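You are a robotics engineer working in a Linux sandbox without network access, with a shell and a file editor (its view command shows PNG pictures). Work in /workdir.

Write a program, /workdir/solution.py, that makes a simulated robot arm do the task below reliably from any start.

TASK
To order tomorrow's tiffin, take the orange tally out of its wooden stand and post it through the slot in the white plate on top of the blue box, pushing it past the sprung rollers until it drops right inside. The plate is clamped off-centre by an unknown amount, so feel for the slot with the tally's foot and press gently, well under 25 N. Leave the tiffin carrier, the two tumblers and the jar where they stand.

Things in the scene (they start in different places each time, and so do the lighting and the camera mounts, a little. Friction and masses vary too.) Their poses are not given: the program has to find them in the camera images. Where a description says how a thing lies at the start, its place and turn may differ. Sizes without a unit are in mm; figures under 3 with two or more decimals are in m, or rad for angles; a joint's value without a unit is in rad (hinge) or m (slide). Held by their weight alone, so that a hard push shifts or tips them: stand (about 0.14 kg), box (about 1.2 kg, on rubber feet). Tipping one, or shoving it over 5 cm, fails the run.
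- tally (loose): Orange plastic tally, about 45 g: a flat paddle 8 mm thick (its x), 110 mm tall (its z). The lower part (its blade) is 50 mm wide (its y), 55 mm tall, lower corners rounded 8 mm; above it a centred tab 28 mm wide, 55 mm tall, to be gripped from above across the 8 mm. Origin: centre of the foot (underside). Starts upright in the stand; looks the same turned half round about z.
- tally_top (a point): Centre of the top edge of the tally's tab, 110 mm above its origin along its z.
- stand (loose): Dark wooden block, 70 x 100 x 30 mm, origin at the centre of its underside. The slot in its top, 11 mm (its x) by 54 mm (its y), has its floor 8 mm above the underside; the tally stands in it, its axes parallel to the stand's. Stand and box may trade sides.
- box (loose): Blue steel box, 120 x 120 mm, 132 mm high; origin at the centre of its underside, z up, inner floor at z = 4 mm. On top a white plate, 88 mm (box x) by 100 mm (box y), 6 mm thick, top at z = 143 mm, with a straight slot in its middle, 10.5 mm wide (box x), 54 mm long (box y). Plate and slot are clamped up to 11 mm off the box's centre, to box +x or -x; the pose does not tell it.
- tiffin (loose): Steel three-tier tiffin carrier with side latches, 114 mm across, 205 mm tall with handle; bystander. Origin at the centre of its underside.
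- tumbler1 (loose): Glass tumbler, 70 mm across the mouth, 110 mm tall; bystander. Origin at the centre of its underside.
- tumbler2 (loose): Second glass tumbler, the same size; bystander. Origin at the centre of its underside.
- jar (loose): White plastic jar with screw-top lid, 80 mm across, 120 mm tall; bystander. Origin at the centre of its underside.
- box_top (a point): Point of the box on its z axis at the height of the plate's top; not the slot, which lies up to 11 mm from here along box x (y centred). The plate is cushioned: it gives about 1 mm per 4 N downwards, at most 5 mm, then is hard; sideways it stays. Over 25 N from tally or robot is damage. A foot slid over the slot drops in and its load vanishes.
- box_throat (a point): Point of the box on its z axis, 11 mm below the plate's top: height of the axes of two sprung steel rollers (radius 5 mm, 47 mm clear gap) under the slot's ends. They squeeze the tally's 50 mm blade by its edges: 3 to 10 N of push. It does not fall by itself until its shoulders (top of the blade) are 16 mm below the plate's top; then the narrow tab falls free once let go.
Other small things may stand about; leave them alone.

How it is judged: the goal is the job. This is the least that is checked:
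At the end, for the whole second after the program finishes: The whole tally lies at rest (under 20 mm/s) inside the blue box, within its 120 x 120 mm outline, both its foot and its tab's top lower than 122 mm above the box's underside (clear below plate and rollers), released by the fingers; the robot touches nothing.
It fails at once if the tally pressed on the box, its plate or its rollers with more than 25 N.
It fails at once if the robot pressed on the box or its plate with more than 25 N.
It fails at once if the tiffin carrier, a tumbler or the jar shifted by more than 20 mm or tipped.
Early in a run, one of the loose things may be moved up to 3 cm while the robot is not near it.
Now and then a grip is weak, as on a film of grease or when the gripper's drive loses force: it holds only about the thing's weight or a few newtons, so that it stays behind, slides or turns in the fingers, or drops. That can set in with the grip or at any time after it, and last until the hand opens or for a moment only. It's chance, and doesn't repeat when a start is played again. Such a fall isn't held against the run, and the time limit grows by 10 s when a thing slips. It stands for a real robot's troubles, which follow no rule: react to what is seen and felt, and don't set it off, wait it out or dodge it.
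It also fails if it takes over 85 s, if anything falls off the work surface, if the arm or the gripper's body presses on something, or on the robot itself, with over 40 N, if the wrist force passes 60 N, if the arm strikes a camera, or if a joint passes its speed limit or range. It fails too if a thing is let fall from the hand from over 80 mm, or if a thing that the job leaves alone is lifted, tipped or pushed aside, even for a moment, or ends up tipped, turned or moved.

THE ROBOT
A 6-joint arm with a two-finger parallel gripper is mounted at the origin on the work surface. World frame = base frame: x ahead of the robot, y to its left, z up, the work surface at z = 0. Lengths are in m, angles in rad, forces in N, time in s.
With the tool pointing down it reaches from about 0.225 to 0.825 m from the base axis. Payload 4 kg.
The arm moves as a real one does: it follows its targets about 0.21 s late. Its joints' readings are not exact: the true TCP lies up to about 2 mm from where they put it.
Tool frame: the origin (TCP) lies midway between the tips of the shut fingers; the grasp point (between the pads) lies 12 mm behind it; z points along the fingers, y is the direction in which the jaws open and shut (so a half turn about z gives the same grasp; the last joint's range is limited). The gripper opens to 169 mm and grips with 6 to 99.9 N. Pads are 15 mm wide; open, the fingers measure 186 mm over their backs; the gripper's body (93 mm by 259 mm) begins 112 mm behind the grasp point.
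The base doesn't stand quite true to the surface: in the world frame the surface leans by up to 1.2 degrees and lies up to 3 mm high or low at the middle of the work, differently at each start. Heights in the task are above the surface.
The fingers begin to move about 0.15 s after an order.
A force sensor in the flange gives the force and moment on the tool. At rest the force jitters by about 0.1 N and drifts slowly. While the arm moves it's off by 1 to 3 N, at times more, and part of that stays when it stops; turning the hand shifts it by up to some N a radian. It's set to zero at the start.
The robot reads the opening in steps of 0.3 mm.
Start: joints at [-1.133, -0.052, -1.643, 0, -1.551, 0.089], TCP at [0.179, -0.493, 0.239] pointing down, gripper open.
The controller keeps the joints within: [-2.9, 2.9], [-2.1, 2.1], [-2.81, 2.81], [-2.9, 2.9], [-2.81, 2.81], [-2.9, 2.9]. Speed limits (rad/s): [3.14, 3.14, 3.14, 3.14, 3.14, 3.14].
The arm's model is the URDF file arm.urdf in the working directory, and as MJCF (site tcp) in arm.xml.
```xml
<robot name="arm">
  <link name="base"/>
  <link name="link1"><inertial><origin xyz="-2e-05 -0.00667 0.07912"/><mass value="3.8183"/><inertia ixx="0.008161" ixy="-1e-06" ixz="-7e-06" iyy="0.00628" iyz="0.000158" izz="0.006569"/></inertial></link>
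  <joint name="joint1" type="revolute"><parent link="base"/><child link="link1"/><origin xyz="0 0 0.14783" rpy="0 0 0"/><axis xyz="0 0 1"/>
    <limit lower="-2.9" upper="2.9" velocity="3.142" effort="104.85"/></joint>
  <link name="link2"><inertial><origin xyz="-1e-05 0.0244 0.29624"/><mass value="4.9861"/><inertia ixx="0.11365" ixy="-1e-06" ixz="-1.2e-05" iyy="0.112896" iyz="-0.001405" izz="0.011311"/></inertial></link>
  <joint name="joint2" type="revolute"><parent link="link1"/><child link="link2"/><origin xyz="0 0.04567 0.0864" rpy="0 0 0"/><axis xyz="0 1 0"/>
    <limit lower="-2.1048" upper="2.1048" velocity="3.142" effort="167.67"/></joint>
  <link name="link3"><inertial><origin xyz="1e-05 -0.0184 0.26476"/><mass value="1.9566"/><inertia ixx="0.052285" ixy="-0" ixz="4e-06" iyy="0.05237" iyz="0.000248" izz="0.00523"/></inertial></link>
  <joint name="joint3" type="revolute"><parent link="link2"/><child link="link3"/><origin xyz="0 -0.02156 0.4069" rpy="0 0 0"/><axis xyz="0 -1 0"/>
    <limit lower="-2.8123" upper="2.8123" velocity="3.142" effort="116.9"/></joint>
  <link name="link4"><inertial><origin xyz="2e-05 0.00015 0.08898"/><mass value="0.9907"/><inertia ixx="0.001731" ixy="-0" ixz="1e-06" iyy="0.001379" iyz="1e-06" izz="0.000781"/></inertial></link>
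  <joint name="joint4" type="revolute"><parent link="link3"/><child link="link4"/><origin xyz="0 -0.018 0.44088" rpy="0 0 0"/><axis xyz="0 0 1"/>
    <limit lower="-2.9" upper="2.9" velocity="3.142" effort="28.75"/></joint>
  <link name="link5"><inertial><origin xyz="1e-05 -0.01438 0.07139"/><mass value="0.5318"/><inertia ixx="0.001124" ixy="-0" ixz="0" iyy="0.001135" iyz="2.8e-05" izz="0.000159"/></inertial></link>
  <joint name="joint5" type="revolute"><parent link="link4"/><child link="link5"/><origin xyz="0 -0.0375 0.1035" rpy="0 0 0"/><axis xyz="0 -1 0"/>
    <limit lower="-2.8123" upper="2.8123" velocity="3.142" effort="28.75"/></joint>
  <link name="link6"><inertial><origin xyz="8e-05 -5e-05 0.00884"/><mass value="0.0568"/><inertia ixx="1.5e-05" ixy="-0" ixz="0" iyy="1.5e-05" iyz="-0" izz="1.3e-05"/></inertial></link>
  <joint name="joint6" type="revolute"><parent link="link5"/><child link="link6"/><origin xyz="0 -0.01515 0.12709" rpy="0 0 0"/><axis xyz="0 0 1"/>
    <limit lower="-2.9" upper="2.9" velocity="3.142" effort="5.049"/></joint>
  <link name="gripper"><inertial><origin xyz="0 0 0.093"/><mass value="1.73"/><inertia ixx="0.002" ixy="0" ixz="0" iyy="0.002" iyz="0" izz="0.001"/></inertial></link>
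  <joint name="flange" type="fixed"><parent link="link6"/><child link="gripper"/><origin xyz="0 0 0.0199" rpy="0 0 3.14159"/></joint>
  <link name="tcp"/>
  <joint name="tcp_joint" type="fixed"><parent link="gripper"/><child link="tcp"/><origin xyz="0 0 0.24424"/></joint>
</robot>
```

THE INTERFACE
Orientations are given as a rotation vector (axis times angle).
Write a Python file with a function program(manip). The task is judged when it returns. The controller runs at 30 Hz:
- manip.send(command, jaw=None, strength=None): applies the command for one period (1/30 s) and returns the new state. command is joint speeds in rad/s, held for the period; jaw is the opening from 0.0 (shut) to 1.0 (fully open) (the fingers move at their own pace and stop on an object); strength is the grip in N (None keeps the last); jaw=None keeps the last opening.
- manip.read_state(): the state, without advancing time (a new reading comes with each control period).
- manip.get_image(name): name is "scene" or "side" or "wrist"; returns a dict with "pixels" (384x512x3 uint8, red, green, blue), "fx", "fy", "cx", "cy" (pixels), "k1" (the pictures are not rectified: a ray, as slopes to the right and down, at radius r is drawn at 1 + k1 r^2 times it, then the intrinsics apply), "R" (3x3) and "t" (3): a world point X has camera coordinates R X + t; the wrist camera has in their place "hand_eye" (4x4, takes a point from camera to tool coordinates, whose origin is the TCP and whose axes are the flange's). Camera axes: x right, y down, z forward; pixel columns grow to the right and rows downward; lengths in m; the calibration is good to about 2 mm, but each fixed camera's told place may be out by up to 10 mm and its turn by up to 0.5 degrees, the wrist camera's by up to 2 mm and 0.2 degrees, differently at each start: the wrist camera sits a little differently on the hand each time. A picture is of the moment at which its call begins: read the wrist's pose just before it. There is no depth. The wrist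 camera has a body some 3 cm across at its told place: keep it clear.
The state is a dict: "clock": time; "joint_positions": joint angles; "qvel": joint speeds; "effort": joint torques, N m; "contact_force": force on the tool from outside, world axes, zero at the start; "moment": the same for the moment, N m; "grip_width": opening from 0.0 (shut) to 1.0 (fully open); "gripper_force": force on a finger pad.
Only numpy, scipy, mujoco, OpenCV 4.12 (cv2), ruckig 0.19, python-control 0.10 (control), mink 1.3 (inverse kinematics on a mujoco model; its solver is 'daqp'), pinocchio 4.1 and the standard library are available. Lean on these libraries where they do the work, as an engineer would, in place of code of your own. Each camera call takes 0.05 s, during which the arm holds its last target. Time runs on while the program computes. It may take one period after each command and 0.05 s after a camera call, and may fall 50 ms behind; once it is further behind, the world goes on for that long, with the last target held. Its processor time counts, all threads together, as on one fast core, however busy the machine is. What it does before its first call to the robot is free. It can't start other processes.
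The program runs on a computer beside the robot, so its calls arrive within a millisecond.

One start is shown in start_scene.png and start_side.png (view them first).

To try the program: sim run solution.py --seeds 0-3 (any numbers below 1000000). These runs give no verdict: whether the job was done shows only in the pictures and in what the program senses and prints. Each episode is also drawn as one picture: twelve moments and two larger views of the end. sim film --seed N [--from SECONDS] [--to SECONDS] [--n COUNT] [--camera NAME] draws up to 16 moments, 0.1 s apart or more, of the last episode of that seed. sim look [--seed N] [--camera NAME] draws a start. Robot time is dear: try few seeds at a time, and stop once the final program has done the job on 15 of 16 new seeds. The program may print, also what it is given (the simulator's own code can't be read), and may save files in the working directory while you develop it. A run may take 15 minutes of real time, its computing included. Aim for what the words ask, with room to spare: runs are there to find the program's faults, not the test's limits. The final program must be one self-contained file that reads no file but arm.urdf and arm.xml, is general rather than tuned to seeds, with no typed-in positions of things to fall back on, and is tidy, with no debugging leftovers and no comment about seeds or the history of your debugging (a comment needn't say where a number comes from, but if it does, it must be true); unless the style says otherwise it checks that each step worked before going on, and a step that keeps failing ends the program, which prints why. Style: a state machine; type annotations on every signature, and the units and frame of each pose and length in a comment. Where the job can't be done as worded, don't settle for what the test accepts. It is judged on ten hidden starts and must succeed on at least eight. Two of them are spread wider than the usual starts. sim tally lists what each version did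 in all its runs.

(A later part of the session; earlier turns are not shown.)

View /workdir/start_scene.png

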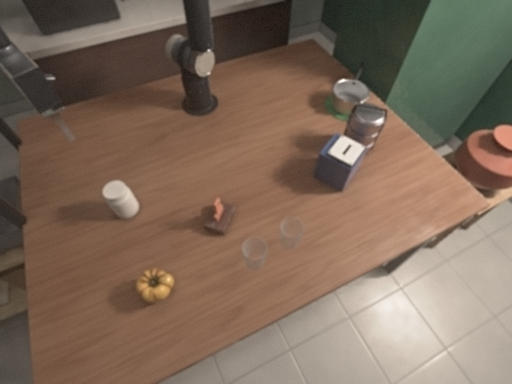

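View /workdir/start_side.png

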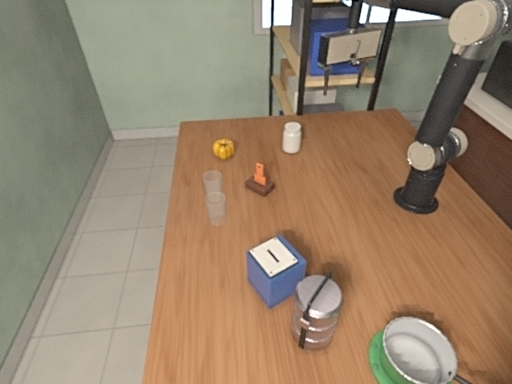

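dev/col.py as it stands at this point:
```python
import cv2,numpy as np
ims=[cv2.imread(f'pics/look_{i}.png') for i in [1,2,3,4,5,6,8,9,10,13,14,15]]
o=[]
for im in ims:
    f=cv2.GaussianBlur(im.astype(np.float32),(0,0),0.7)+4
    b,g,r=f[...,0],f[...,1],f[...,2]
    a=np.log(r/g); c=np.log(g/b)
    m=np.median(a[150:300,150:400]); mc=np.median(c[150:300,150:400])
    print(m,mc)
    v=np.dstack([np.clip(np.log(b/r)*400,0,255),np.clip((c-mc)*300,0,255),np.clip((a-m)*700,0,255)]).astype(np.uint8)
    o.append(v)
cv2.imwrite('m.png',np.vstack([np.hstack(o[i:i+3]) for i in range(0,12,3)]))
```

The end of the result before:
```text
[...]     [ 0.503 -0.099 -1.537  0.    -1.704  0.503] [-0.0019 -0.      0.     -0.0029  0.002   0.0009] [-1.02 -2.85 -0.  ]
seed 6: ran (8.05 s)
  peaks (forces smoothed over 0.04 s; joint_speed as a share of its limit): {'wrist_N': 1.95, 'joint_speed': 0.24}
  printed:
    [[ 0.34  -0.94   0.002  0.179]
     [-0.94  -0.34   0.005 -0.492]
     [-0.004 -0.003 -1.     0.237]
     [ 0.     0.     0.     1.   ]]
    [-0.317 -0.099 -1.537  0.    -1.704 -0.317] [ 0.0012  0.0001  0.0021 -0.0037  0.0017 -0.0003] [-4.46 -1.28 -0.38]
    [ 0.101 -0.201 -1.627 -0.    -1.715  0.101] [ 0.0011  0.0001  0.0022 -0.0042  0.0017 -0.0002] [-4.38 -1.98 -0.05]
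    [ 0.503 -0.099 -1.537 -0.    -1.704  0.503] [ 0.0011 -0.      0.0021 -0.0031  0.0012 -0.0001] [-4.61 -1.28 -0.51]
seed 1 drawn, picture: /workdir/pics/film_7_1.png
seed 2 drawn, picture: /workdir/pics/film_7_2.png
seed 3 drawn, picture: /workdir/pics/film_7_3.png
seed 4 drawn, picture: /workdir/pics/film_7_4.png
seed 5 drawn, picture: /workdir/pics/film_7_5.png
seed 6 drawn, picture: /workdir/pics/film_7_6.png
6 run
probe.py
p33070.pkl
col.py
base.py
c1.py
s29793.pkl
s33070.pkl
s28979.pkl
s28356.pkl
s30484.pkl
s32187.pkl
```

```bash
cd /workdir; cat > dev/v.py <<'E'
import cv2,numpy as np,pickle,glob
import matplotlib; 
E
python3 -c "import matplotlib; print('mpl')"; python3 -c "
import cv2,numpy as np,pickle,glob
rows=[]
for f in sorted(glob.glob('dev/s[0-9]*.pkl')):
    ims,log=pickle.load(open(f,'rb')); print(f, ims[2]['hand_eye'][:3].round(4).tolist(), ims[2]['fx'],[ (-i['R'].T@i['t']).round(2) for i in ims[:2]])
    rows.append(np.hstack([i['pixels'][:280,:,::-1] for i in ims[2:]]))
cv2.imwrite('m.png',np.vstack(rows))
for qc,s in log[50:140:2]: print((s['joint_positions']-qc).round(4), s['contact_force'].round(2))
"
```

View /workdir/m.png

```text
mpl
dev/s28356.pkl [[-0.0003, -0.9808, -0.1948, 0.0675], [1.0, -0.0003, -0.0003, 0.0059], [0.0002, -0.1948, 0.9808, -0.2241]] 350.870453043706 [array([ 1.05, -0.23,  0.89]), array([0.69, 0.89, 0.87])]
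dev/s28979.pkl [[-0.0003, -0.9808, -0.1948, 0.0675], [1.0, -0.0003, -0.0003, 0.0059], [0.0002, -0.1948, 0.9808, -0.2241]] 350.870453043706 [array([ 1.04, -0.24,  0.9 ]), array([0.65, 0.9 , 0.83])]
dev/s29793.pkl [[-0.0003, -0.9808, -0.1948, 0.0675], [1.0, -0.0003, -0.0003, 0.0059], [0.0002, -0.1948, 0.9808, -0.2241]] 350.870453043706 [array([ 1.06, -0.21,  0.89]), array([0.72, 0.87, 0.85])]
dev/s30484.pkl [[-0.0003, -0.9808, -0.1948, 0.0675], [1.0, -0.0003, -0.0003, 0.0059], [0.0002, -0.1948, 0.9808, -0.2241]] 350.870453043706 [array([ 1.05, -0.25,  0.89]), array([0.67, 0.88, 0.86])]
dev/s32187.pkl [[-0.0003, -0.9808, -0.1948, 0.0675], [1.0, -0.0003, -0.0003, 0.0059], [0.0002, -0.1948, 0.9808, -0.2241]] 350.870453043706 [array([ 1.05, -0.23,  0.89]), array([0.7 , 0.88, 0.85])]
dev/s33070.pkl [[-0.0003, -0.9808, -0.1948, 0.0675], [1.0, -0.0003, -0.0003, 0.0059], [0.0002, -0.1948, 0.9808, -0.2241]] 350.870453043706 [array([ 1.06, -0.25,  0.86]), array([0.71, 0.9 , 0.84])]
[-0.0667  0.0038 -0.008  -0.0015  0.0173  0.0308] [1.37 5.59 0.88]
[-0.0518  0.0029 -0.0061 -0.0015  0.0126  0.0234] [1.48 5.33 2.04]
[-0.0374  0.002  -0.0042 -0.0015  0.0101  0.0164] [ 3.14  5.79 -0.26]
[-0.0248  0.0013 -0.0024 -0.002   0.0076  0.0111] [2.01 5.32 0.25]
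[-0.0147  0.0008 -0.0008 -0.0026  0.0055  0.0066] [ 1.44  4.84 -0.5 ]
[-0.0076  0.0004  0.0003 -0.003   0.004   0.0034] [ 0.96  5.34 -0.21]
[-0.0036  0.0003  0.001  -0.0033  0.003   0.0014] [ 1.72  4.76 -0.9 ]
[-0.0014  0.0002  0.0014 -0.0035  0.0024  0.0003] [ 1.93  4.79 -0.1 ]
[-0.0003  0.0002  0.0017 -0.0036  0.0021 -0.0002] [ 1.32  4.73 -0.23]
[ 0.0002  0.0001  0.0018 -0.0036  0.0019 -0.0005] [ 1.37  4.87 -0.21]
[ 0.0005  0.0001  0.0019 -0.0037  0.0018 -0.0006] [ 1.34  4.79 -0.44]
[ 0.0007  0.0001  0.002  -0.0037  0.0018 -0.0006] [ 1.28  5.16 -0.41]
[ 0.0007  0.0001  0.002  -0.0037  0.0017 -0.0006] [ 1.26  4.93 -0.69]
[ 0.0006  0.0001  0.0021 -0.0037  0.0017 -0.0006] [ 1.26  4.96 -0.49]
[ 0.0004  0.0001  0.0021 -0.0037  0.0017 -0.0006] [ 1.01  5.11 -0.63]
[ 0.0001  0.0001  0.0021 -0.0037  0.0017 -0.0006] [ 1.17  5.21 -0.52]
[-0.0014  0.0002  0.0023 -0.0037  0.0017 -0.0012] [ 1.09  5.18 -0.51]
[-0.0053  0.0012  0.0031 -0.0038  0.0018 -0.0052] [ 0.84  5.12 -0.5 ]
[-0.0139  0.0034  0.0053 -0.0038  0.0021 -0.0145] [ 1.28  4.4  -0.38]
[-0.0272  0.0068  0.009  -0.0038  0.0026 -0.0279] [ 1.55  4.02 -0.34]
[-0.0442  0.0111  0.0143 -0.0039  0.0029 -0.0448] [ 1.18  3.56 -0.17]
[-0.0628  0.0155  0.0193 -0.0039  0.0035 -0.0633] [ 2.2   3.8  -0.69]
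[-0.0812  0.02    0.0229 -0.0039  0.004  -0.0815] [ 0.95  3.4  -0.17]
[-0.0975  0.0241  0.0261 -0.0039  0.0044 -0.0977] [ 1.17  2.28 -0.18]
[-0.1104  0.0272  0.0288 -0.0039  0.0048 -0.1104] [1.67 3.82 0.73]
[-0.1185  0.0292  0.0306 -0.0038  0.0051 -0.1183] [0.39 4.12 0.2 ]
[-0.1211  0.0298  0.0312 -0.0038  0.0052 -0.1207] [ 1.41  4.08 -1.48]
[-0.118   0.0291  0.0306 -0.0038  0.0051 -0.1174] [ 1.67  4.58 -1.1 ]
[-0.1087  0.0269  0.0288 -0.0038  0.0048 -0.108 ] [ 1.98  4.58 -0.07]
[-0.0928  0.0236  0.026  -0.0035  0.0045 -0.0941] [ 2.83 10.08  0.08]
[-0.0758  0.0194  0.0223 -0.0036  0.0039 -0.0813] [ 2.34  6.2  -0.56]
[-0.0567  0.0147  0.0183 -0.0036  0.0033 -0.0635] [ 0.91  6.08 -0.93]
[-0.0377  0.01    0.0142 -0.0036  0.0028 -0.0442] [ 0.83  6.   -0.26]
[-0.0216  0.006   0.0105 -0.0036  0.0023 -0.0278] [1.53 6.26 0.12]
[-0.011   0.0034  0.0075 -0.0037  0.002  -0.0166] [2.18 5.24 0.1 ]
[-0.005   0.0019  0.0055 -0.0037  0.0019 -0.0096] [1.69 4.83 0.07]
[-0.0019  0.0011  0.0042 -0.0037  0.0018 -0.0055] [ 1.57  4.41 -0.31]
[-0.0004  0.0007  0.0034 -0.0037  0.0018 -0.0031] [1.72 4.68 0.01]
[ 0.0003  0.0005  0.0029 -0.0037  0.0017 -0.0018] [ 1.32  4.93 -0.2 ]
[ 0.0006  0.0003  0.0026 -0.0037  0.0017 -0.0011] [ 1.15  4.46 -0.27]
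[ 0.0007  0.0002  0.0024 -0.0037  0.0017 -0.0007] [ 1.47  4.43 -0.31]
[ 0.0008  0.0002  0.0023 -0.0037  0.0017 -0.0005] [ 1.38  4.52 -0.17]
[ 0.0009  0.0001  0.0022 -0.0037  0.0017 -0.0004] [ 1.3   4.22 -0.13]
[ 0.001   0.0001  0.0022 -0.0037  0.0017 -0.0004] [ 1.25  4.59 -0.33]
[ 0.0011  0.      0.0021 -0.0037  0.0017 -0.0004] [ 1.33  4.55 -0.07]
```

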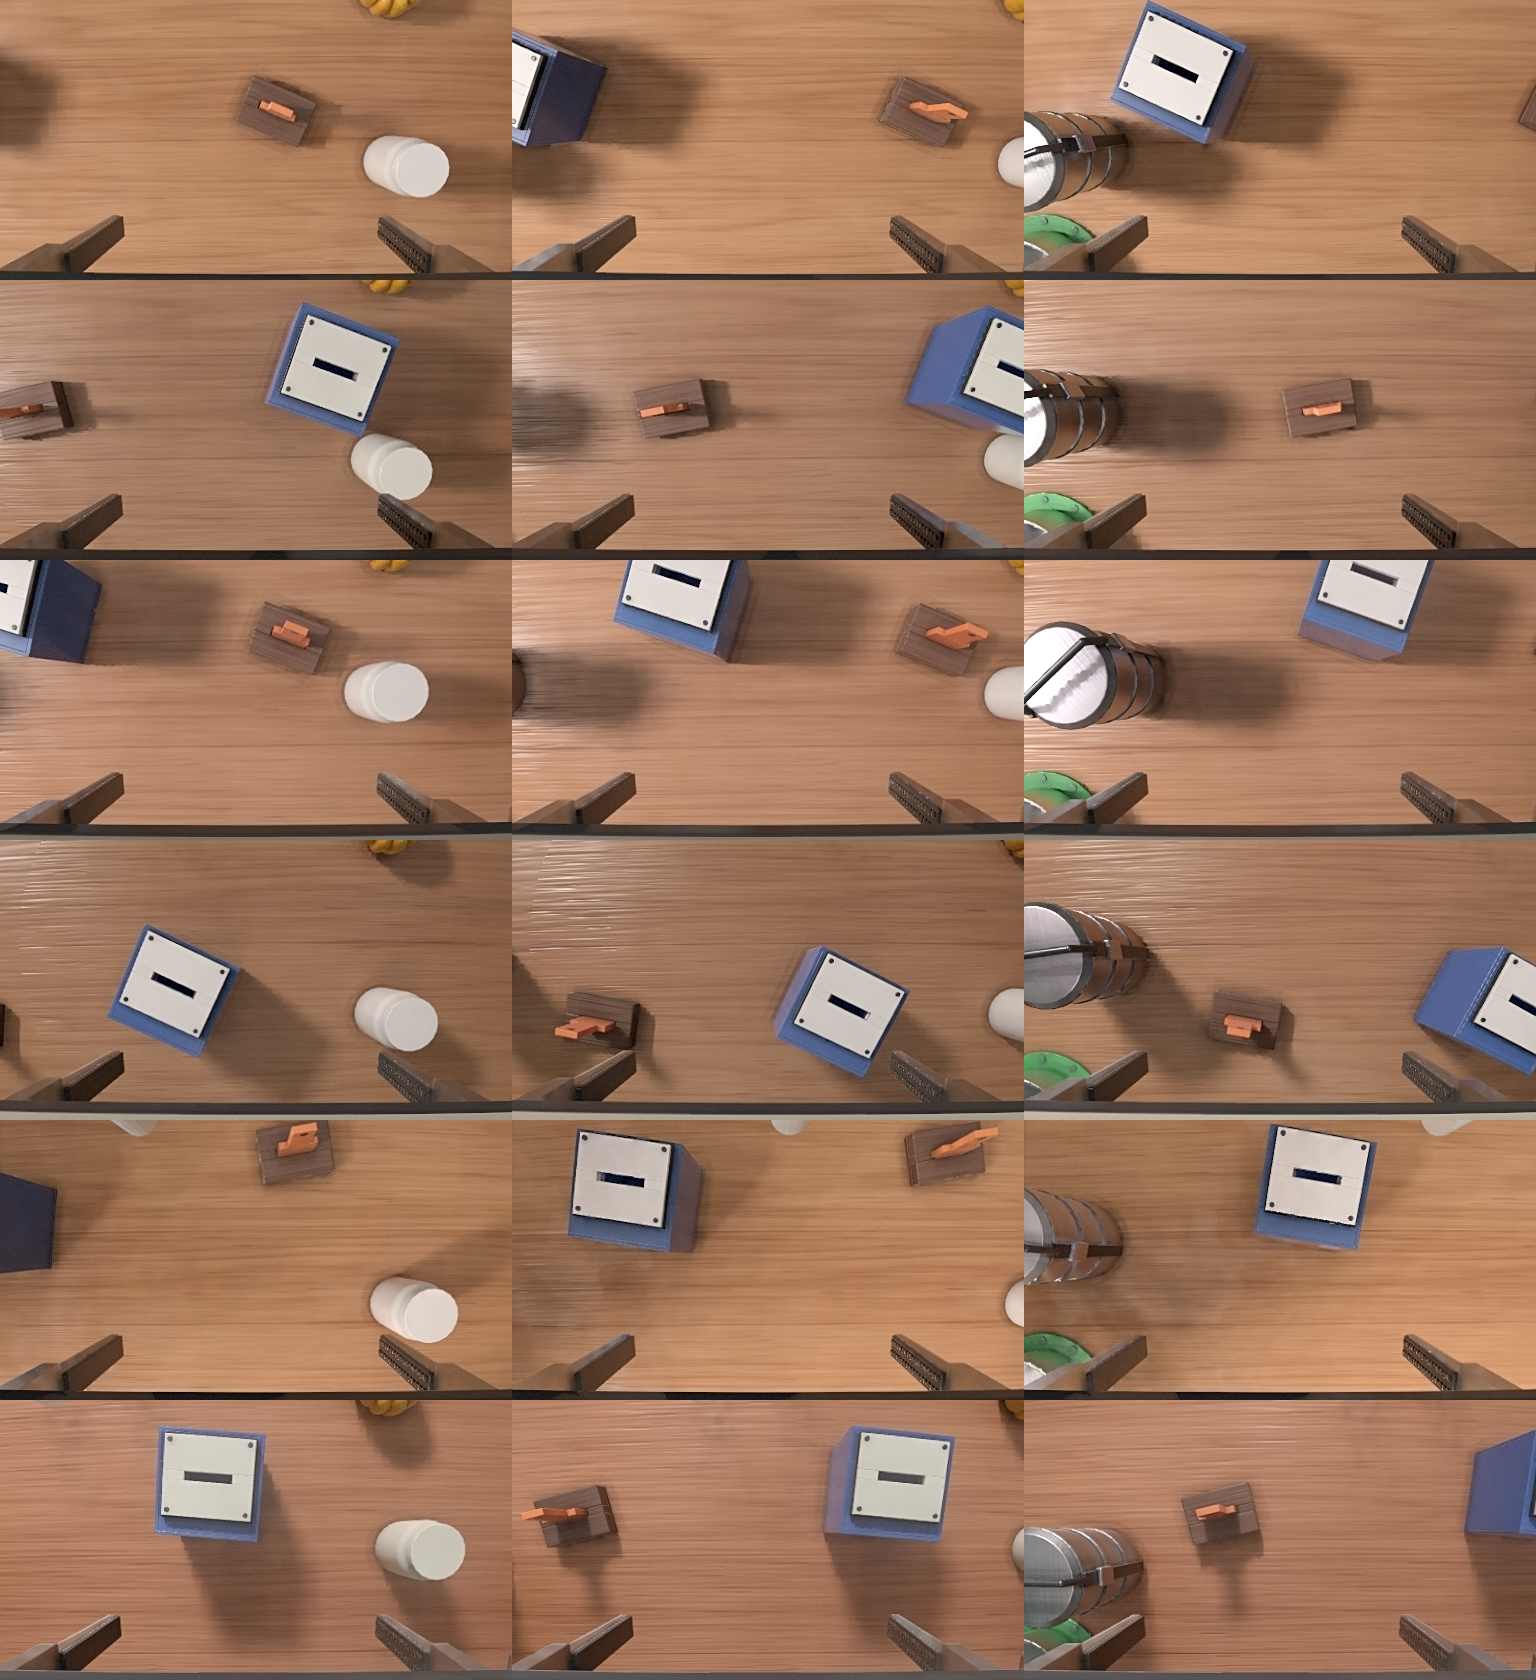

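```bash
cd /workdir; cat > dev/col.py <<'E'
import cv2,numpy as np,pickle,glob
rows=[];z=[]
for f in sorted(glob.glob('dev/s[0-9]*.pkl')):
    ims,log=pickle.load(open(f,'rb')); o=[]
    for i in ims[2:]:
        f=cv2.GaussianBlur(i['pixels'][:280].astype(np.float32),(0,0),0.8)+8
        r,g,b=f[...,0],f[...,1],f[...,2]
        a=np.log(r/g); c=np.log(g/b); m=np.median(a); mc=np.median(c)
        o.append(np.dstack([np.clip(np.log(b/r)*400,0,255),np.clip((c-mc)*500,0,255),np.clip((a-m)*1000,0,255)]).astype(np.uint8))
        y,x=np.unravel_index(np.argmax(cv2.GaussianBlur((a-m)*(r>80),(0,0),3)),a.shape)
        print(round(m,2),round(mc,2),round(a[y,x],2),round(c[y,x],2))
        y=np.clip(y,50,230);x=np.clip(x,60,452)
        z.append(cv2.resize(i['pixels'][y-50:y+50,x-60:x+60,::-1],None,fx=3,fy=3,interpolation=cv2.INTER_CUBIC))
    rows.append(np.hstack(o))
cv2.imwrite('m.png',np.vstack(rows))
cv2.imwrite('m2.png',np.vstack([np.hstack([z[k] for k in r]) for r in ((0,1,4,5),(6,7,10,11),(12,13,16,17))]))
E
python3 dev/col.py
```

View /workdir/m.png

View /workdir/m2.png

```text
0.31 0.29 0.42 0.32
0.3 0.29 0.51 0.39
0.3 0.29 0.4 0.39
0.27 0.22 0.58 0.41
0.27 0.22 0.55 0.38
0.28 0.23 0.44 0.28
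0.29 0.23 0.49 0.26
0.29 0.22 0.56 0.36
0.29 0.22 0.39 0.28
0.29 0.24 0.44 0.82
0.28 0.24 0.72 0.49
0.28 0.24 0.53 0.31
0.31 0.3 0.5 0.38
0.31 0.3 0.52 0.44
0.31 0.3 0.4 0.33
0.32 0.23 0.46 0.59
0.32 0.23 0.61 0.38
0.32 0.23 0.58 0.36
```

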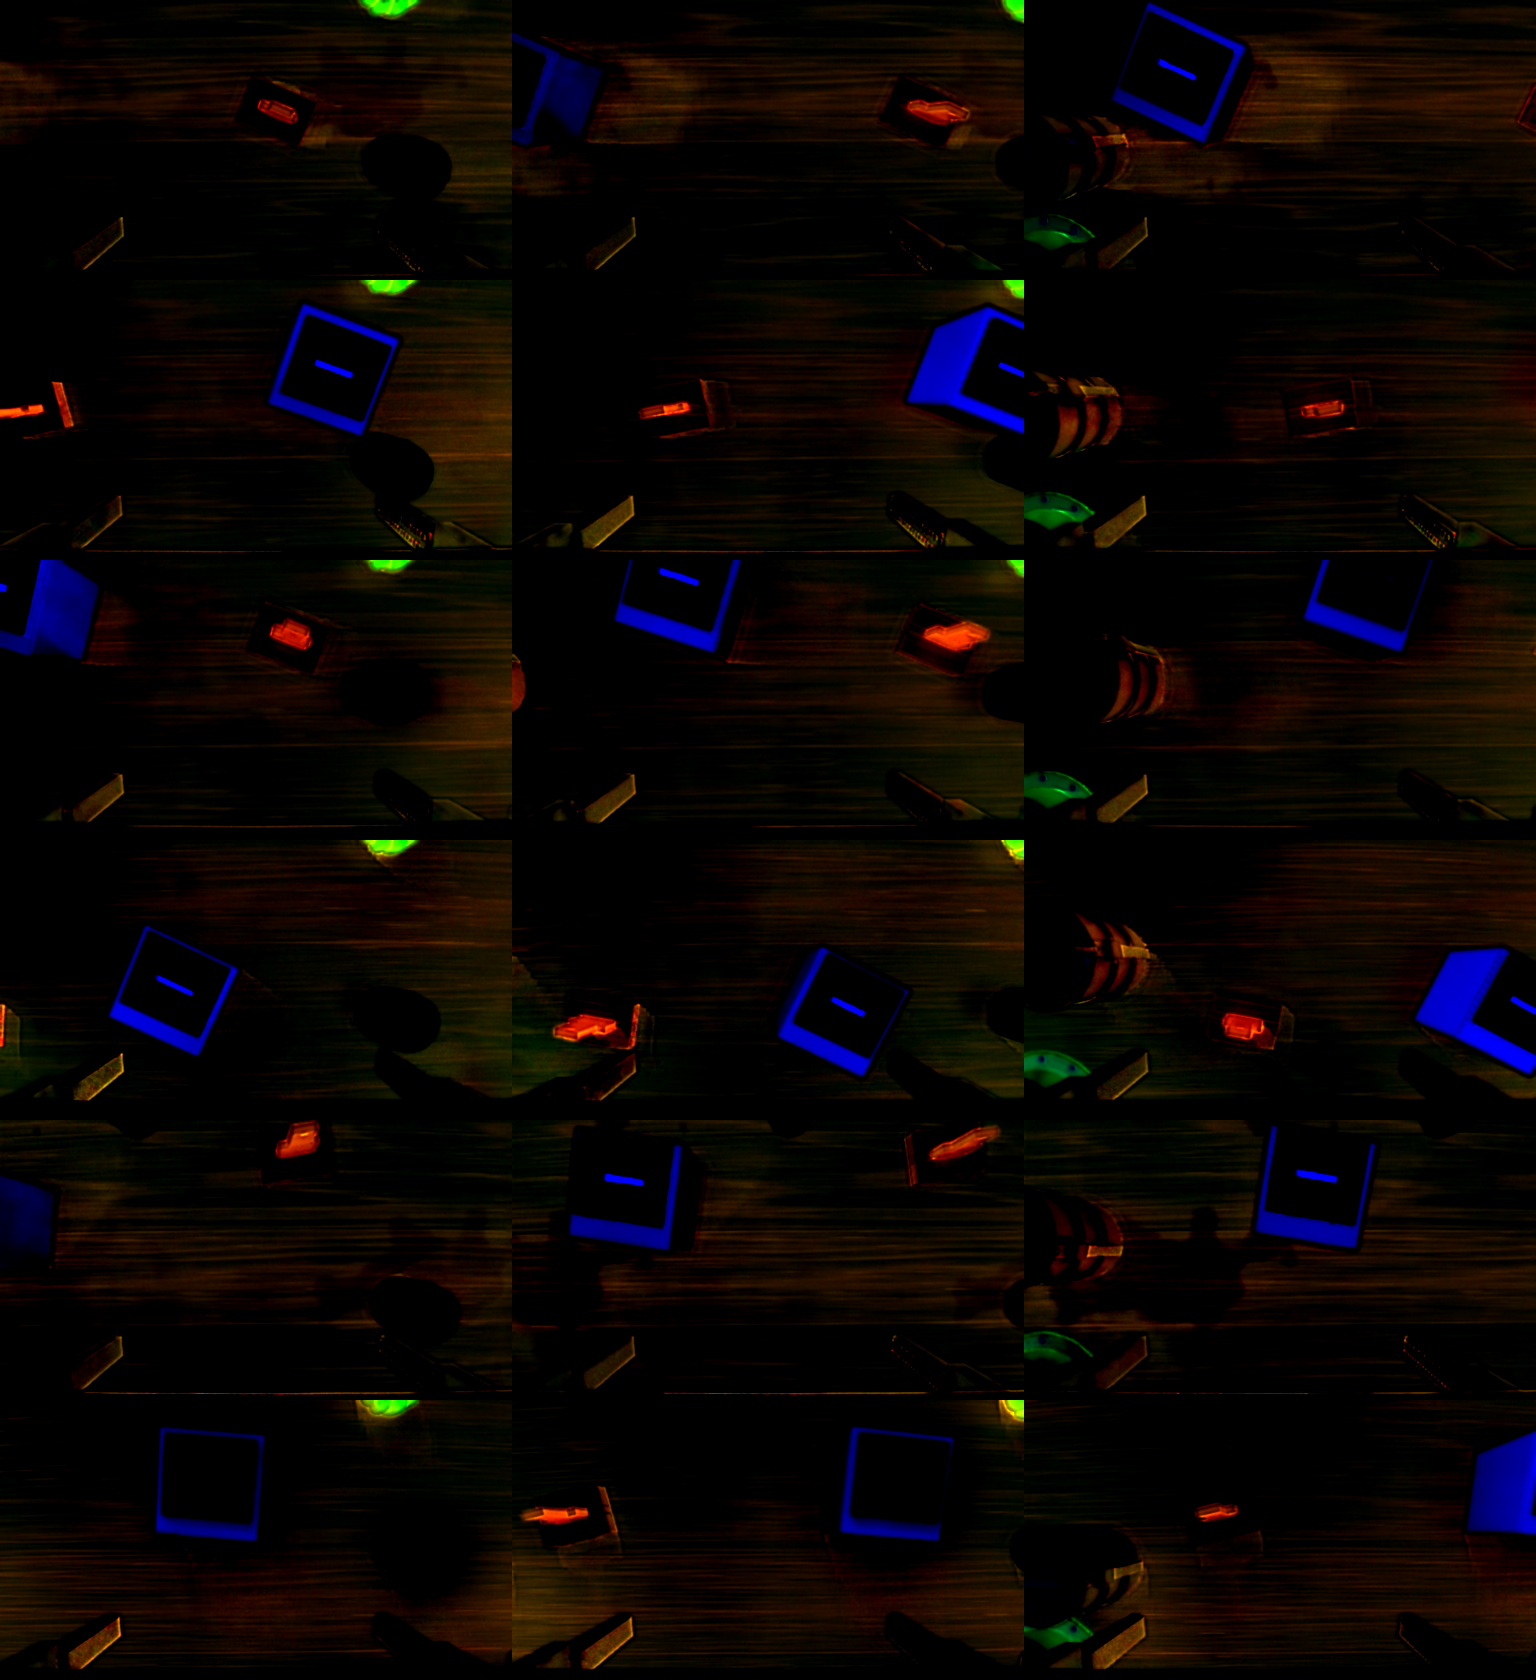

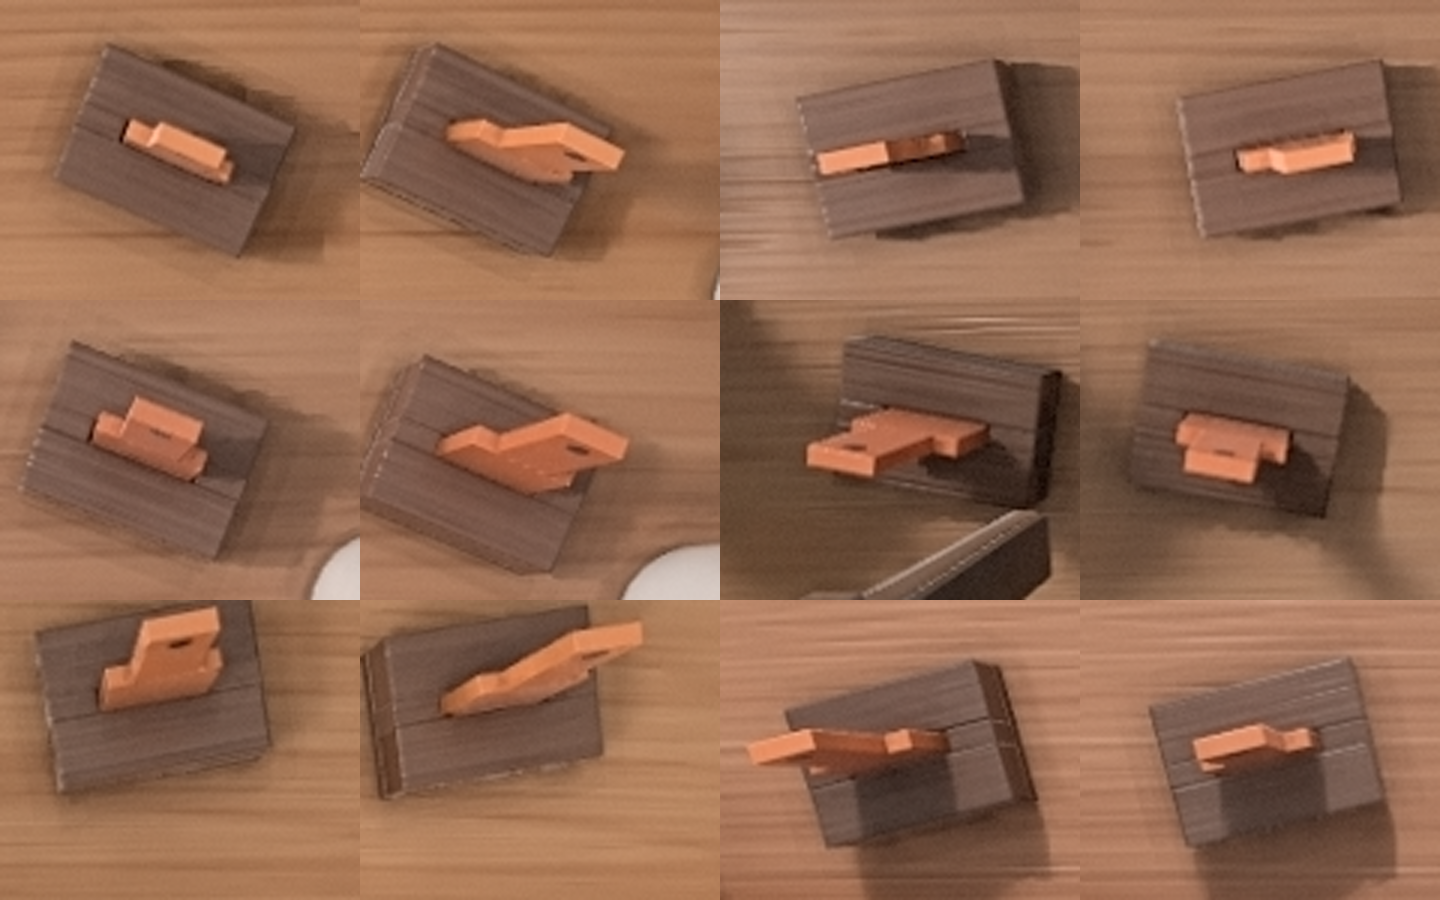

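```bash
cd /workdir; cat > dev/p0_head.py <<'E'
"""Take the orange tally from its stand and post it through the slot of the blue box.

The wrist camera finds the stand, the tally and the slotted plate (template search, then an edge
fit). The tally's foot then feels for the slot, and the hand pushes it past the rollers under a
force limit. The tally's seat in the fingers is re-measured at every step, so that a weak grip is
noticed and mended.

Units are m, rad, N and s unless a comment says otherwise. A pose is a 4x4 matrix that takes points
from a thing's frame to the frame named in its comment. "World" is the robot's base frame.
"""
from __future__ import annotations

from collections import deque
from dataclasses import dataclass, field
from enum import Enum, auto
from typing import Any, Callable, Iterator, Sequence

import cv2
import mujoco
import numpy as np
from ruckig import InputParameter, Ruckig, Trajectory
from scipy.spatial.transform import Rotation

Array = np.ndarray
Vector = Sequence[float] | Array

# Sizes of the things, m, each in its own frame.
TALLY_THICK, TALLY_TALL = 0.008, 0.110
BLADE_WIDE, BLADE_TALL, BLADE_CORNER, TAB_WIDE = 0.050, 0.055, 0.008, 0.028
STAND_SIZE, STAND_FLOOR = (0.070, 0.100, 0.030), 0.008
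PLATE_SIZE, SLOT_SIZE = (0.088, 0.100, 0.006), (0.0105, 0.054)
PLATE_HEIGHT = 0.143  # of the plate's top above the work surface
JAW_SPAN = 0.169  # full opening of the gripper


# ---------------------------------------------------------------------------------- geometry

def pose(position: Vector = (0, 0, 0), rotvec: Vector = (0, 0, 0)) -> Array:
    """Pose from a position (m) and a rotation vector (rad), both in the parent frame."""
    result = np.eye(4)
    result[:3, :3] = cv2.Rodrigues(np.asarray(rotvec, float))[0]
    result[:3, 3] = position
    return result


def shifted(frame: Array, offset: Vector) -> Array:
    """The pose moved by an offset (m) along its parent's axes."""
    return pose(offset) @ frame


def apply(frame: Array, points: Array) -> Array:
    """Points (m) taken from the pose's own frame to its parent's."""
    return points @ frame[:3, :3].T + frame[:3, 3]


def inverse(frame: Array) -> Array:
    return np.linalg.inv(frame)


def turn_between(start: Array, goal: Array) -> Array:
    """Rotation vector (rad, parent axes) that turns one pose's axes into another's."""
    return Rotation.from_matrix(goal[:3, :3] @ start[:3, :3].T).as_rotvec()


def heading(frame: Array) -> float:
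    """Bearing (rad) of a world pose's x axis about the vertical."""
    return float(np.arctan2(frame[1, 0], frame[0, 0]))


def pointing_down(position: Vector, yaw: float) -> Array:
    """World pose of the tool at a position (m), fingers down, its x axis at a bearing (rad)."""
    return pose(position, (0, 0, yaw)) @ pose(rotvec=(np.pi, 0, 0))


HALF_TURN = pose(rotvec=(0, 0, np.pi))


@dataclass
class Block:
    """A cuboid, for sight lines and clearances."""
    frame: Array  # pose of its centre, in the frame of whatever it is used with
    half: Array  # half sizes, m

    def placed(self, frame: Array) -> Block:
        return Block(frame @ self.frame, self.half)

    def hides(self, eye: Array, points: Array) -> Array:
        """Which of the points (m) have the block between them and the eye (m)."""
        to_local = inverse(self.frame)
        origin = apply(to_local, eye)
        rays = apply(to_local, points) - origin + 1e-12
        first, second = (-self.half - origin) / rays, (self.half - origin) / rays
        enter, leave = np.minimum(first, second).max(1), np.maximum(first, second).min(1)
        return (enter < leave) & (enter < 1) & (leave > 0)


def block(centre: Vector, size: Vector, shrink: float = 0.0) -> Block:
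    """An unturned block from its centre and full sizes (m), less a margin (m) all round."""
    return Block(pose(centre), np.asarray(size, float) / 2 - shrink)

E
cat > dev/p1_vision.py <<'E'

# ------------------------------------------------------------------------------------ vision

@dataclass
class Shape:
    """A thing's edges, sampled, in its own frame (m)."""
    points: Array
    tangents: Array
    normals: Array  # (2, n, 3): outward normals of the two faces that meet at each point
    blocks: list[Block]  # its bulk, which hides edges behind it
    tint: Vector  # weights of red, green and blue whose sum is higher on the thing than beside it


def prism_edges(outline: Array, low: float, high: float, top_only: bool = False) -> list[Array]:
    """Edge samples (point, tangent, two normals) of an outline (m, solid on its left) drawn out
    along z from low to high (m)."""
    up = np.array([0.0, 0.0, 1.0])
    corners = np.c_[outline, np.zeros(len(outline))]
    sides = np.roll(corners, -1, 0) - corners
    outward = np.cross(sides, up) / np.linalg.norm(sides, axis=1, keepdims=True)
    edges = []
    for i, corner in enumerate(corners):
        edges.append((corner + high * up, sides[i], outward[i], up))
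        if not top_only:
            edges.append((corner + low * up, sides[i], outward[i], -up))
            edges.append((corner + low * up, (high - low) * up, outward[i], outward[i - 1]))
    samples = []
    for start, run, first, second in edges:
        length = np.linalg.norm(run)
        count = int(np.clip(length / 0.003, 4, 16))
        for share in np.linspace(0, 1, count + 4)[2:-2]:
            samples.append(np.array([start + share * run, run / length, first, second]))
    return samples


def rectangle(size: Vector) -> Array:
    """Anticlockwise corners (m) of a centred rectangle."""
    return np.array([[-1, -1], [1, -1], [1, 1], [-1, 1]]) * np.asarray(size[:2]) / 2


def make_shape(samples: Sequence[Array], blocks: list[Block], tint: Vector) -> Shape:
    table = np.swapaxes(np.array(samples), 0, 1)
    return Shape(table[0], table[1], table[2:], blocks, tint)


def tally_outline() -> Array:
    """Anticlockwise outline of the tally's face, as (y, z) in m in the tally's frame."""
    arc = np.linspace(-np.pi / 2, 0, 4)
    corner = BLADE_CORNER * np.c_[np.cos(arc), np.sin(arc)] + [BLADE_WIDE / 2 - BLADE_CORNER, BLADE_CORNER]
    side = np.r_[corner, [[BLADE_WIDE / 2, BLADE_TALL], [TAB_WIDE / 2, BLADE_TALL], [TAB_WIDE / 2, TALLY_TALL]]]
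    return np.r_[side, side[::-1] * [-1, 1]]


SKIN = 0.0002  # m by which a shape's bulk stays inside its edges
# The tally's origin is the centre of its foot, the stand's the centre of its underside and the
# plate's the centre of the slot's mouth.
TALLY = make_shape(
    [np.roll(sample, 1, 1) for sample in prism_edges(tally_outline(), -TALLY_THICK / 2, TALLY_THICK / 2)],
    [block((0, 0, (BLADE_TALL + BLADE_CORNER) / 2), (TALLY_THICK, BLADE_WIDE, BLADE_TALL - BLADE_CORNER), SKIN),
     block((0, 0, TALLY_TALL / 2), (TALLY_THICK, TAB_WIDE, TALLY_TALL), SKIN)],
    (1, -1, 0))
STAND = make_shape(prism_edges(rectangle(STAND_SIZE), 0, STAND_SIZE[2], top_only=True),
                   [block((0, 0, STAND_SIZE[2] / 2), STAND_SIZE, SKIN)], (0, 0, 0))
PLATE = make_shape(prism_edges(rectangle(PLATE_SIZE), 0, 0, top_only=True)
                   + prism_edges(rectangle(SLOT_SIZE)[::-1], 0, 0, top_only=True),
                   [block((0, 0, -PLATE_HEIGHT / 2), (*PLATE_SIZE[:2], PLATE_HEIGHT), SKIN)], (1, 1, 1))


def bulk(shape: Shape, frame: Array) -> list[Block]:
    """The shape's blocks in the world, given its world pose."""
    return [part.placed(frame) for part in shape.blocks]


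class View:
    """A wrist-camera picture and where it was taken from."""
    BODY_SLOPE = 0.17  # rays that slope further down the picture end on the gripper's body

    def __init__(self, image: dict[str, Any], tool: Array, opening: float) -> None:
        """tool: world pose of the tool; opening: gap between the pads, m."""
        self.pixels = np.asarray(image["pixels"], np.float32)
        self.focal = np.array([image["fx"], image["fy"]])
        self.centre = np.array([image["cx"], image["cy"]])
        self.k1 = image["k1"]
        self.tool = tool
        camera = tool @ np.asarray(image["hand_eye"])  # world pose
        self.eye, self.to_camera = camera[:3, 3], inverse(camera)
        self.fingers = [block((0, side * (opening / 2 + 0.006), -0.049), (0.019, 0.0135, 0.102)).placed(tool)
                        for side in (-1, 1)]

    def project(self, points: Array) -> Array:
        """Pixel (column, row) of each world point (m)."""
        local = apply(self.to_camera, points)
        slopes = local[:, :2] / np.maximum(local[:, 2:], 1e-3)
        radius2 = np.minimum((slopes ** 2).sum(1, keepdims=True), 2.0)
        return slopes * (1 + self.k1 * radius2) * self.focal + self.centre

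    def in_frame(self, pixels: Array) -> Array:
        """Which pixels lie in the picture, clear of its rim and of the gripper's body."""
        last = (self.pixels.shape[1] - 4, self.centre[1] + self.BODY_SLOPE * self.focal[1])
        return ((pixels > 3) & (pixels < last)).all(1)

    def sees(self, points: Array, blocks: Sequence[Block]) -> Array:
        """Which world points (m) are in the picture and not behind a finger or a block."""
        seen = self.in_frame(self.project(points))
        for part in (*self.fingers, *blocks):
            seen &= ~part.hides(self.eye, points)
        return seen

    def sample(self, pixels: Array) -> Array:
        """Colours at a two-dimensional array of pixel positions."""
        return cv2.remap(self.pixels, pixels.astype(np.float32), None, cv2.INTER_CUBIC,
                         borderMode=cv2.BORDER_REPLICATE)

    def orangeness(self, colours: Array) -> Array:
        """From 0 for colours like the work surface's or duller, to 1 for the tally's."""
        surface = np.median(redness(self.pixels[:240:6, ::6]))
        red, green, blue = np.moveaxis(colours + 8, -1, 0)
        not_yellow = np.log(green / blue) < redness(colours) + 0.1
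        return np.clip((redness(colours) - surface - 0.04) / 0.08, 0, 1) * not_yellow * (red > 60)


def redness(colours: Array) -> Array:
    return np.log(np.maximum(colours[..., 0] + 8, 1) / np.maximum(colours[..., 1] + 8, 1))


@dataclass
class Fit:
    frame: Array  # world pose of the thing
    support: float  # share of its visible edges that the pictures bear out


def match_edges(view: View, shape: Shape, frame: Array, blocks: Sequence[Block],
                reach: float) -> tuple[Array, Array, Array, Array]:
    """Search across each visible edge of a shape at a world pose, within a reach in pixels.

    Returns the edge points (m, shape's frame), their unit normals in the picture, the distances
    along these to the edges found (pixels), and whether an edge was found."""
    points = apply(frame, shape.points)
    sight = view.eye - points
    sight /= np.linalg.norm(sight, axis=1, keepdims=True)
    normals = shape.normals @ frame[:3, :3].T
    facing = (normals * sight).sum(2)
    outline = (facing.max(0) > 0) & (facing.min(0) <= 0)
    usable = outline | (facing.min(0) > (-1 if shape is PLATE else 0.1))
    usable &= view.sees(points, [*blocks, *bulk(shape, frame)])
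    points, outline = points[usable], outline[usable] | (shape is PLATE)
    if not usable.any():
        return np.zeros((0, 3)), np.zeros((0, 2)), np.zeros(0), np.zeros(0, bool)
    pixels = view.project(points)
    along = view.project(points + 1e-4 * shape.tangents[usable] @ frame[:3, :3].T) - pixels
    along /= np.linalg.norm(along, axis=1, keepdims=True) + 1e-12
    across = along[:, ::-1] * [1, -1]
    outward = view.project(points + 1e-4 * normals.sum(0)[usable]) - pixels
    across *= np.where((across * outward).sum(1) < 0, -1, 1)[:, None]

    pitch = 0.5  # pixels between samples
    offsets = np.arange(-reach - 2 * pitch, reach + 2.1 * pitch, pitch)
    lines = pixels[:, None] + offsets[:, None] * across[:, None]
    profile = sum(view.sample(lines + step * along[:, None]) for step in (-1, 0, 1)) / 3
    drop = profile[:, :-2] - profile[:, 2:]
    strength = np.linalg.norm(drop, axis=2)
    inner, offsets = strength[:, 1:-1], offsets[2:-2]
    peak = (inner >= strength[:, :-2]) & (inner >= strength[:, 2:]) & (inner > 8)
    peak &= ~outline[:, None] | (drop[:, 1:-1] @ np.asarray(shape.tint) >= 0)
    merit = peak * inner * np.exp(-(offsets / reach) ** 2)
    rows, best = np.arange(len(points)), merit.argmax(1)
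    before, at, after = (strength[rows, best + k] for k in range(3))
    fraction = np.clip((after - before) / (2 * np.maximum(2 * at - before - after, 1e-6)), -0.5, 0.5)
    return shape.points[usable], across, offsets[best] + pitch * fraction, merit[rows, best] > 0


def fit_shape(views: Sequence[View], shape: Shape, guess: Array, spread: Vector,
              blocks: Sequence[Block] = (), reaches: Vector = (8, 6, 4, 3, 2, 2)) -> Fit:
    """Refine a guessed world pose until the shape's edges lie on those in the pictures.

    spread: how far the guess may be out, along (m) and about (rad) the shape's axes."""
    scale = np.asarray(spread, float)
    state = np.zeros(6)  # departure from the guess, in spreads
    support = 0.0

    def frame_at(departure: Array) -> Array:
        return guess @ pose(*np.split(departure * scale, 2))

    for reach in reaches:
        frame = frame_at(state)
        nudged = [frame_at(state + 1e-3 * axis) for axis in np.eye(6)]
        slopes, gaps, visible = [np.zeros((0, 6))], [np.zeros(0)], 0
        for view in views:
            points, across, gap, found = match_edges(view, shape, frame, blocks, reach)
            visible += len(points)
            points, across = points[found], across[found]
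            pixels = view.project(apply(frame, points))
            slopes.append(np.stack([((view.project(apply(other, points)) - pixels) * across).sum(1) / 1e-3
                                    for other in nudged], 1))
            gaps.append(gap[found])
        slope, gap, step = np.concatenate(slopes), np.concatenate(gaps), np.zeros(6)
        for _ in range(4):
            weight = 1 / (1 + ((gap - slope @ step) / (0.25 * reach)) ** 2)
            step = np.linalg.solve(slope.T * weight @ slope + np.eye(6), slope.T * weight @ gap - state)
        state = state + step
        support = float((np.abs(gap - slope @ step) < 0.8).sum() / max(visible, 20))
    return Fit(frame_at(state), support)


def orange_share(view: View, tally: Array, blocks: Sequence[Block] = ()) -> float:
    """How orange the picture is, 0 to 1, where the tally would show at a world pose."""
    heights = np.linspace(0.004, TALLY_TALL - 0.002, 14)
    local = [(0, share * (BLADE_WIDE if z < BLADE_TALL else TAB_WIDE), z)
             for z in heights for share in (-0.4, -0.15, 0.15, 0.4)]
    points = apply(tally, np.array(local))
    points = points[view.sees(points, blocks)]
    if len(points) < 4:
        return 0.0
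    return float(view.orangeness(view.sample(view.project(points)[None])).mean())


@dataclass
class Pattern:
    """How a flat face looks from above, for the coarse search."""
    patches: list[tuple[Array, float]]  # outlines (m, about the face's centre) and their shades
    shade: Callable[[View, Array], Array]  # turns a view's colours into comparable shades
    period: float  # turn after which it looks the same, rad


PLATE_PATTERN = Pattern(
    [(rectangle(np.add(PLATE_SIZE, 0.016)), 0.0), (rectangle(PLATE_SIZE), 1.0), (rectangle(SLOT_SIZE), -1.0)],
    lambda view, colours: colours.min(2), np.pi)
STAND_PATTERN = Pattern(
    [(rectangle(np.add(STAND_SIZE, 0.030)), 0.6), (rectangle(STAND_SIZE), 0.0),
     (rectangle((0.012, BLADE_WIDE)), 1.0)],
    lambda view, colours: np.maximum(colours[..., 0] - colours[..., 2], 20), np.pi)
FACE_PATTERN = Pattern(
    [(rectangle((0.075, 0.135)), 0.0), (tally_outline() - [0, TALLY_TALL / 2], 1.0)],
    lambda view, colours: view.orangeness(colours), 2 * np.pi)


def search(view: View, pattern: Pattern, height: float, count: int = 3) -> list[Array]:
    """World poses of the best matches of a pattern in the level plane at a height (m)."""
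    cell, radius = 0.003, 27  # m per cell of the plan view; half size of a template in cells
    span = min(0.9 * (view.eye[2] - height), 0.5)  # m
    steps = np.arange(-span, span, cell)
    ground = np.dstack([*np.meshgrid(view.eye[0] + steps, view.eye[1] + steps), np.full((len(steps),) * 2, height)])
    pixels = view.project(ground.reshape(-1, 3))
    inside = view.in_frame(pixels).reshape(ground.shape[:2])
    left, top, wide, tall = cv2.boundingRect(inside.astype(np.uint8))
    crop = np.s_[top:top + tall, left:left + wide]
    ground, inside = ground[crop], inside[crop]
    plan = pattern.shade(view, view.sample(pixels.reshape(len(steps), -1, 2)[crop])).astype(np.float32)
    plan[~inside] = np.median(plan[inside])
    best, best_yaw = np.full(plan.shape, -np.inf, np.float32), np.zeros(plan.shape)
    for yaw in np.arange(0, pattern.period - 1e-6, np.pi / 18):
        template = np.full((2 * radius + 1,) * 2, np.nan, np.float32)
        for outline, shade in pattern.patches:
            corners = outline @ pose(rotvec=(0, 0, yaw))[:2, :2].T / cell + radius
            cv2.fillPoly(template, [np.round(16 * corners).astype(np.int32)], shade, shift=4)
        score = cv2.filter2D(plan, -1, np.nan_to_num(template - np.nanmean(template)), borderType=cv2.BORDER_REPLICATE)
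        best_yaw[score > best] = yaw
        best = np.maximum(best, score)
    best[~inside] = -np.inf
    matches = []
    for _ in range(count):
        at = np.unravel_index(best.argmax(), best.shape)
        matches.append(pose(ground[at], (0, 0, best_yaw[at])))
        best[np.linalg.norm(ground - ground[at], axis=2) < 0.04] = -np.inf
    return matches


UPRIGHT_SPREAD = (0.01, 0.01, 0.005, 0.01, 0.01, 0.15)  # of a thing that stands on the surface


def best_of(fits: Sequence[Fit], least: float) -> Fit | None:
    """The best supported fit, if any has the least support asked for."""
    return max((fit for fit in fits if fit.support >= least), key=lambda fit: fit.support, default=None)


def find_plate(view: View, blocks: Sequence[Block] = ()) -> Fit | None:
    """The slotted plate, anywhere in a view that the blocks (world) partly hide."""
    fits = [fit_shape([view], PLATE, guess, UPRIGHT_SPREAD, blocks)
            for guess in search(view, PLATE_PATTERN, PLATE_HEIGHT)]
    return best_of([fit for fit in fits if view.sees(fit.frame[None, :3, 3], ())[0]], 0.6)


def find_stand(view: View) -> Fit | None:
    """The stand with the tally in it, anywhere in a view."""
    fits = []
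    for top in search(view, STAND_PATTERN, STAND_SIZE[2], 4):
        fit = fit_shape([view], STAND, shifted(top, (0, 0, -STAND_SIZE[2])), UPRIGHT_SPREAD)
        if orange_share(view, fit.frame @ pose((0, 0, STAND_FLOOR)), bulk(STAND, fit.frame)) > 0.2:
            fits.append(fit)
    return best_of(fits, 0.5)

E
cat > dev/draw.py <<'E'
def draw(view,items,blocks=(),k=3,crop=None):
    im=cv2.resize(view.pixels[...,::-1].astype(np.uint8),None,fx=k,fy=k,interpolation=cv2.INTER_CUBIC)
    for shape,T in items:
        pts,ac,gap,found=match_edges(view,shape,T,blocks,2)
        for p,g,f in zip(view.project(apply(T,pts)),gap,found):
            cv2.circle(im,tuple(np.round((p+0.5)*k-0.5).astype(int).tolist()),1,(0,255,0) if f and abs(g)<0.8 else (0,0,255),-1)
    if crop is not None:
        x,y,w,h=crop; x=int(np.clip(x-w//2,0,512-w)); y=int(np.clip(y-h//2,0,384-h)); im=im[y*k:(y+h)*k,x*k:(x+w)*k]
    return im
def fmt(T): return np.r_[T[:3,3]*1000,np.degrees(Rotation.from_matrix(T[:3,:3]).as_euler('xyz'))].round(1).tolist()
E
cat > dev/t1.py <<'E'
exec(open('dev/p0_head.py').read()+open('dev/p1_vision.py').read()+open('dev/draw.py').read())
import pickle,glob,time
rows=[]
for f in sorted(glob.glob('dev/s[0-9]*.pkl')):
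    ims,log=pickle.load(open(f,'rb')); print(f); r=[]
    for i in ims[2:]:
        v=View(i,i['T'],0.169); t=time.process_time(); p=find_plate(v); s=find_stand(v); t=time.process_time()-t
        it=[]
        if p: print('   plate',fmt(p.frame),round(p.support,2),round(t,2)); it.append((PLATE,p.frame))
        if s:
            ta=fit_shape([v],TALLY,s.frame@pose((0,0,.008)),(.002,.002,.002,.02,.05,.03),bulk(STAND,s.frame))
            print('   stand',fmt(s.frame),round(s.support,2),'tally',fmt(inverse(s.frame)@ta.frame),round(ta.support,2),round(orange_share(v,ta.frame,bulk(STAND,s.frame)),2)); it+=[(STAND,s.frame),(TALLY,ta.frame)]
        r.append(draw(v,it,k=1)[:270])
    rows.append(np.hstack(r))
cv2.imwrite('m.png',np.vstack(rows))
E
python3 dev/t1.py
```

```text
dev/s28356.pkl
   stand [543.7, -236.7, -6.0, -0.0, 0.0, 155.9] 0.83 tally [-0.2, -0.1, 8.3, -0.6, -0.7, 0.7] 0.91 0.89
   stand [547.6, -230.3, 4.6, 0.2, 0.0, 160.9] 0.61 tally [2.1, 3.3, 9.0, -0.9, -0.3, -2.9] 0.89 0.99
   plate [589.4, 308.4, 148.9, -0.3, -0.1, 154.8] 0.98 0.52
dev/s28979.pkl
   plate [563.3, -297.0, 142.2, -0.2, 0.1, 160.8] 0.81 0.51
   plate [564.8, -292.5, 144.6, 0.0, 0.0, 160.6] 0.78 0.51
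   stand [520.5, 134.2, -6.3, -0.3, 0.0, 9.7] 0.81 tally [1.1, -0.3, 8.2, -0.1, -1.7, 1.3] 0.96 0.99
   stand [522.1, 133.5, -3.6, -0.0, -0.0, 9.8] 0.92 tally [-0.3, -0.6, 8.0, 0.5, -1.1, 0.5] 0.8 0.85
dev/s29793.pkl
   stand [594.5, -258.7, -3.2, -0.0, 0.0, 159.9] 0.77 tally [2.6, -1.4, 8.6, -0.4, -1.7, -1.1] 0.46 0.96
   plate [641.7, 90.9, 145.6, -0.0, -0.0, 161.9] 0.77 0.43
   plate [643.4, 91.7, 147.0, -0.0, 0.1, 162.1] 0.95 0.42
dev/s30484.pkl
   plate [502.6, -114.1, 144.7, -0.1, 0.0, 154.3] 0.81 0.43
   plate [477.9, -101.0, 143.2, 0.0, -0.0, 154.4] 0.92 0.43
   plate [480.3, -98.2, 143.7, -0.0, -0.0, 154.5] 0.84 0.43
dev/s32187.pkl
   stand [661.5, -260.3, 0.6, 0.0, -0.0, 6.7] 0.72 tally [-0.5, -2.1, 8.5, 1.2, 2.8, -1.7] 0.46 0.84
   plate [598.5, 154.7, 149.4, -0.2, -0.1, 170.6] 0.86 0.49
   plate [600.6, 155.1, 148.5, 0.0, -0.1, 170.7] 0.83 0.48
dev/s33070.pkl
   plate [577.9, -154.3, 145.2, -0.0, -0.1, 175.3] 0.97 0.48
   plate [579.6, -153.5, 145.4, 0.3, -0.3, 175.2] 0.98 0.47
   stand [542.1, 270.3, 0.7, 0.1, -0.1, 12.2] 0.69 tally [-1.5, 1.1, 8.8, -1.2, 1.9, -0.8] 0.56 0.94
   stand [541.8, 282.2, -3.1, 0.0, -0.0, 12.3] 0.69 tally [1.1, -0.7, 8.4, 0.1, 1.2, 0.1] 0.94 0.79
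<string>:218: RuntimeWarning: invalid value encountered in log
```

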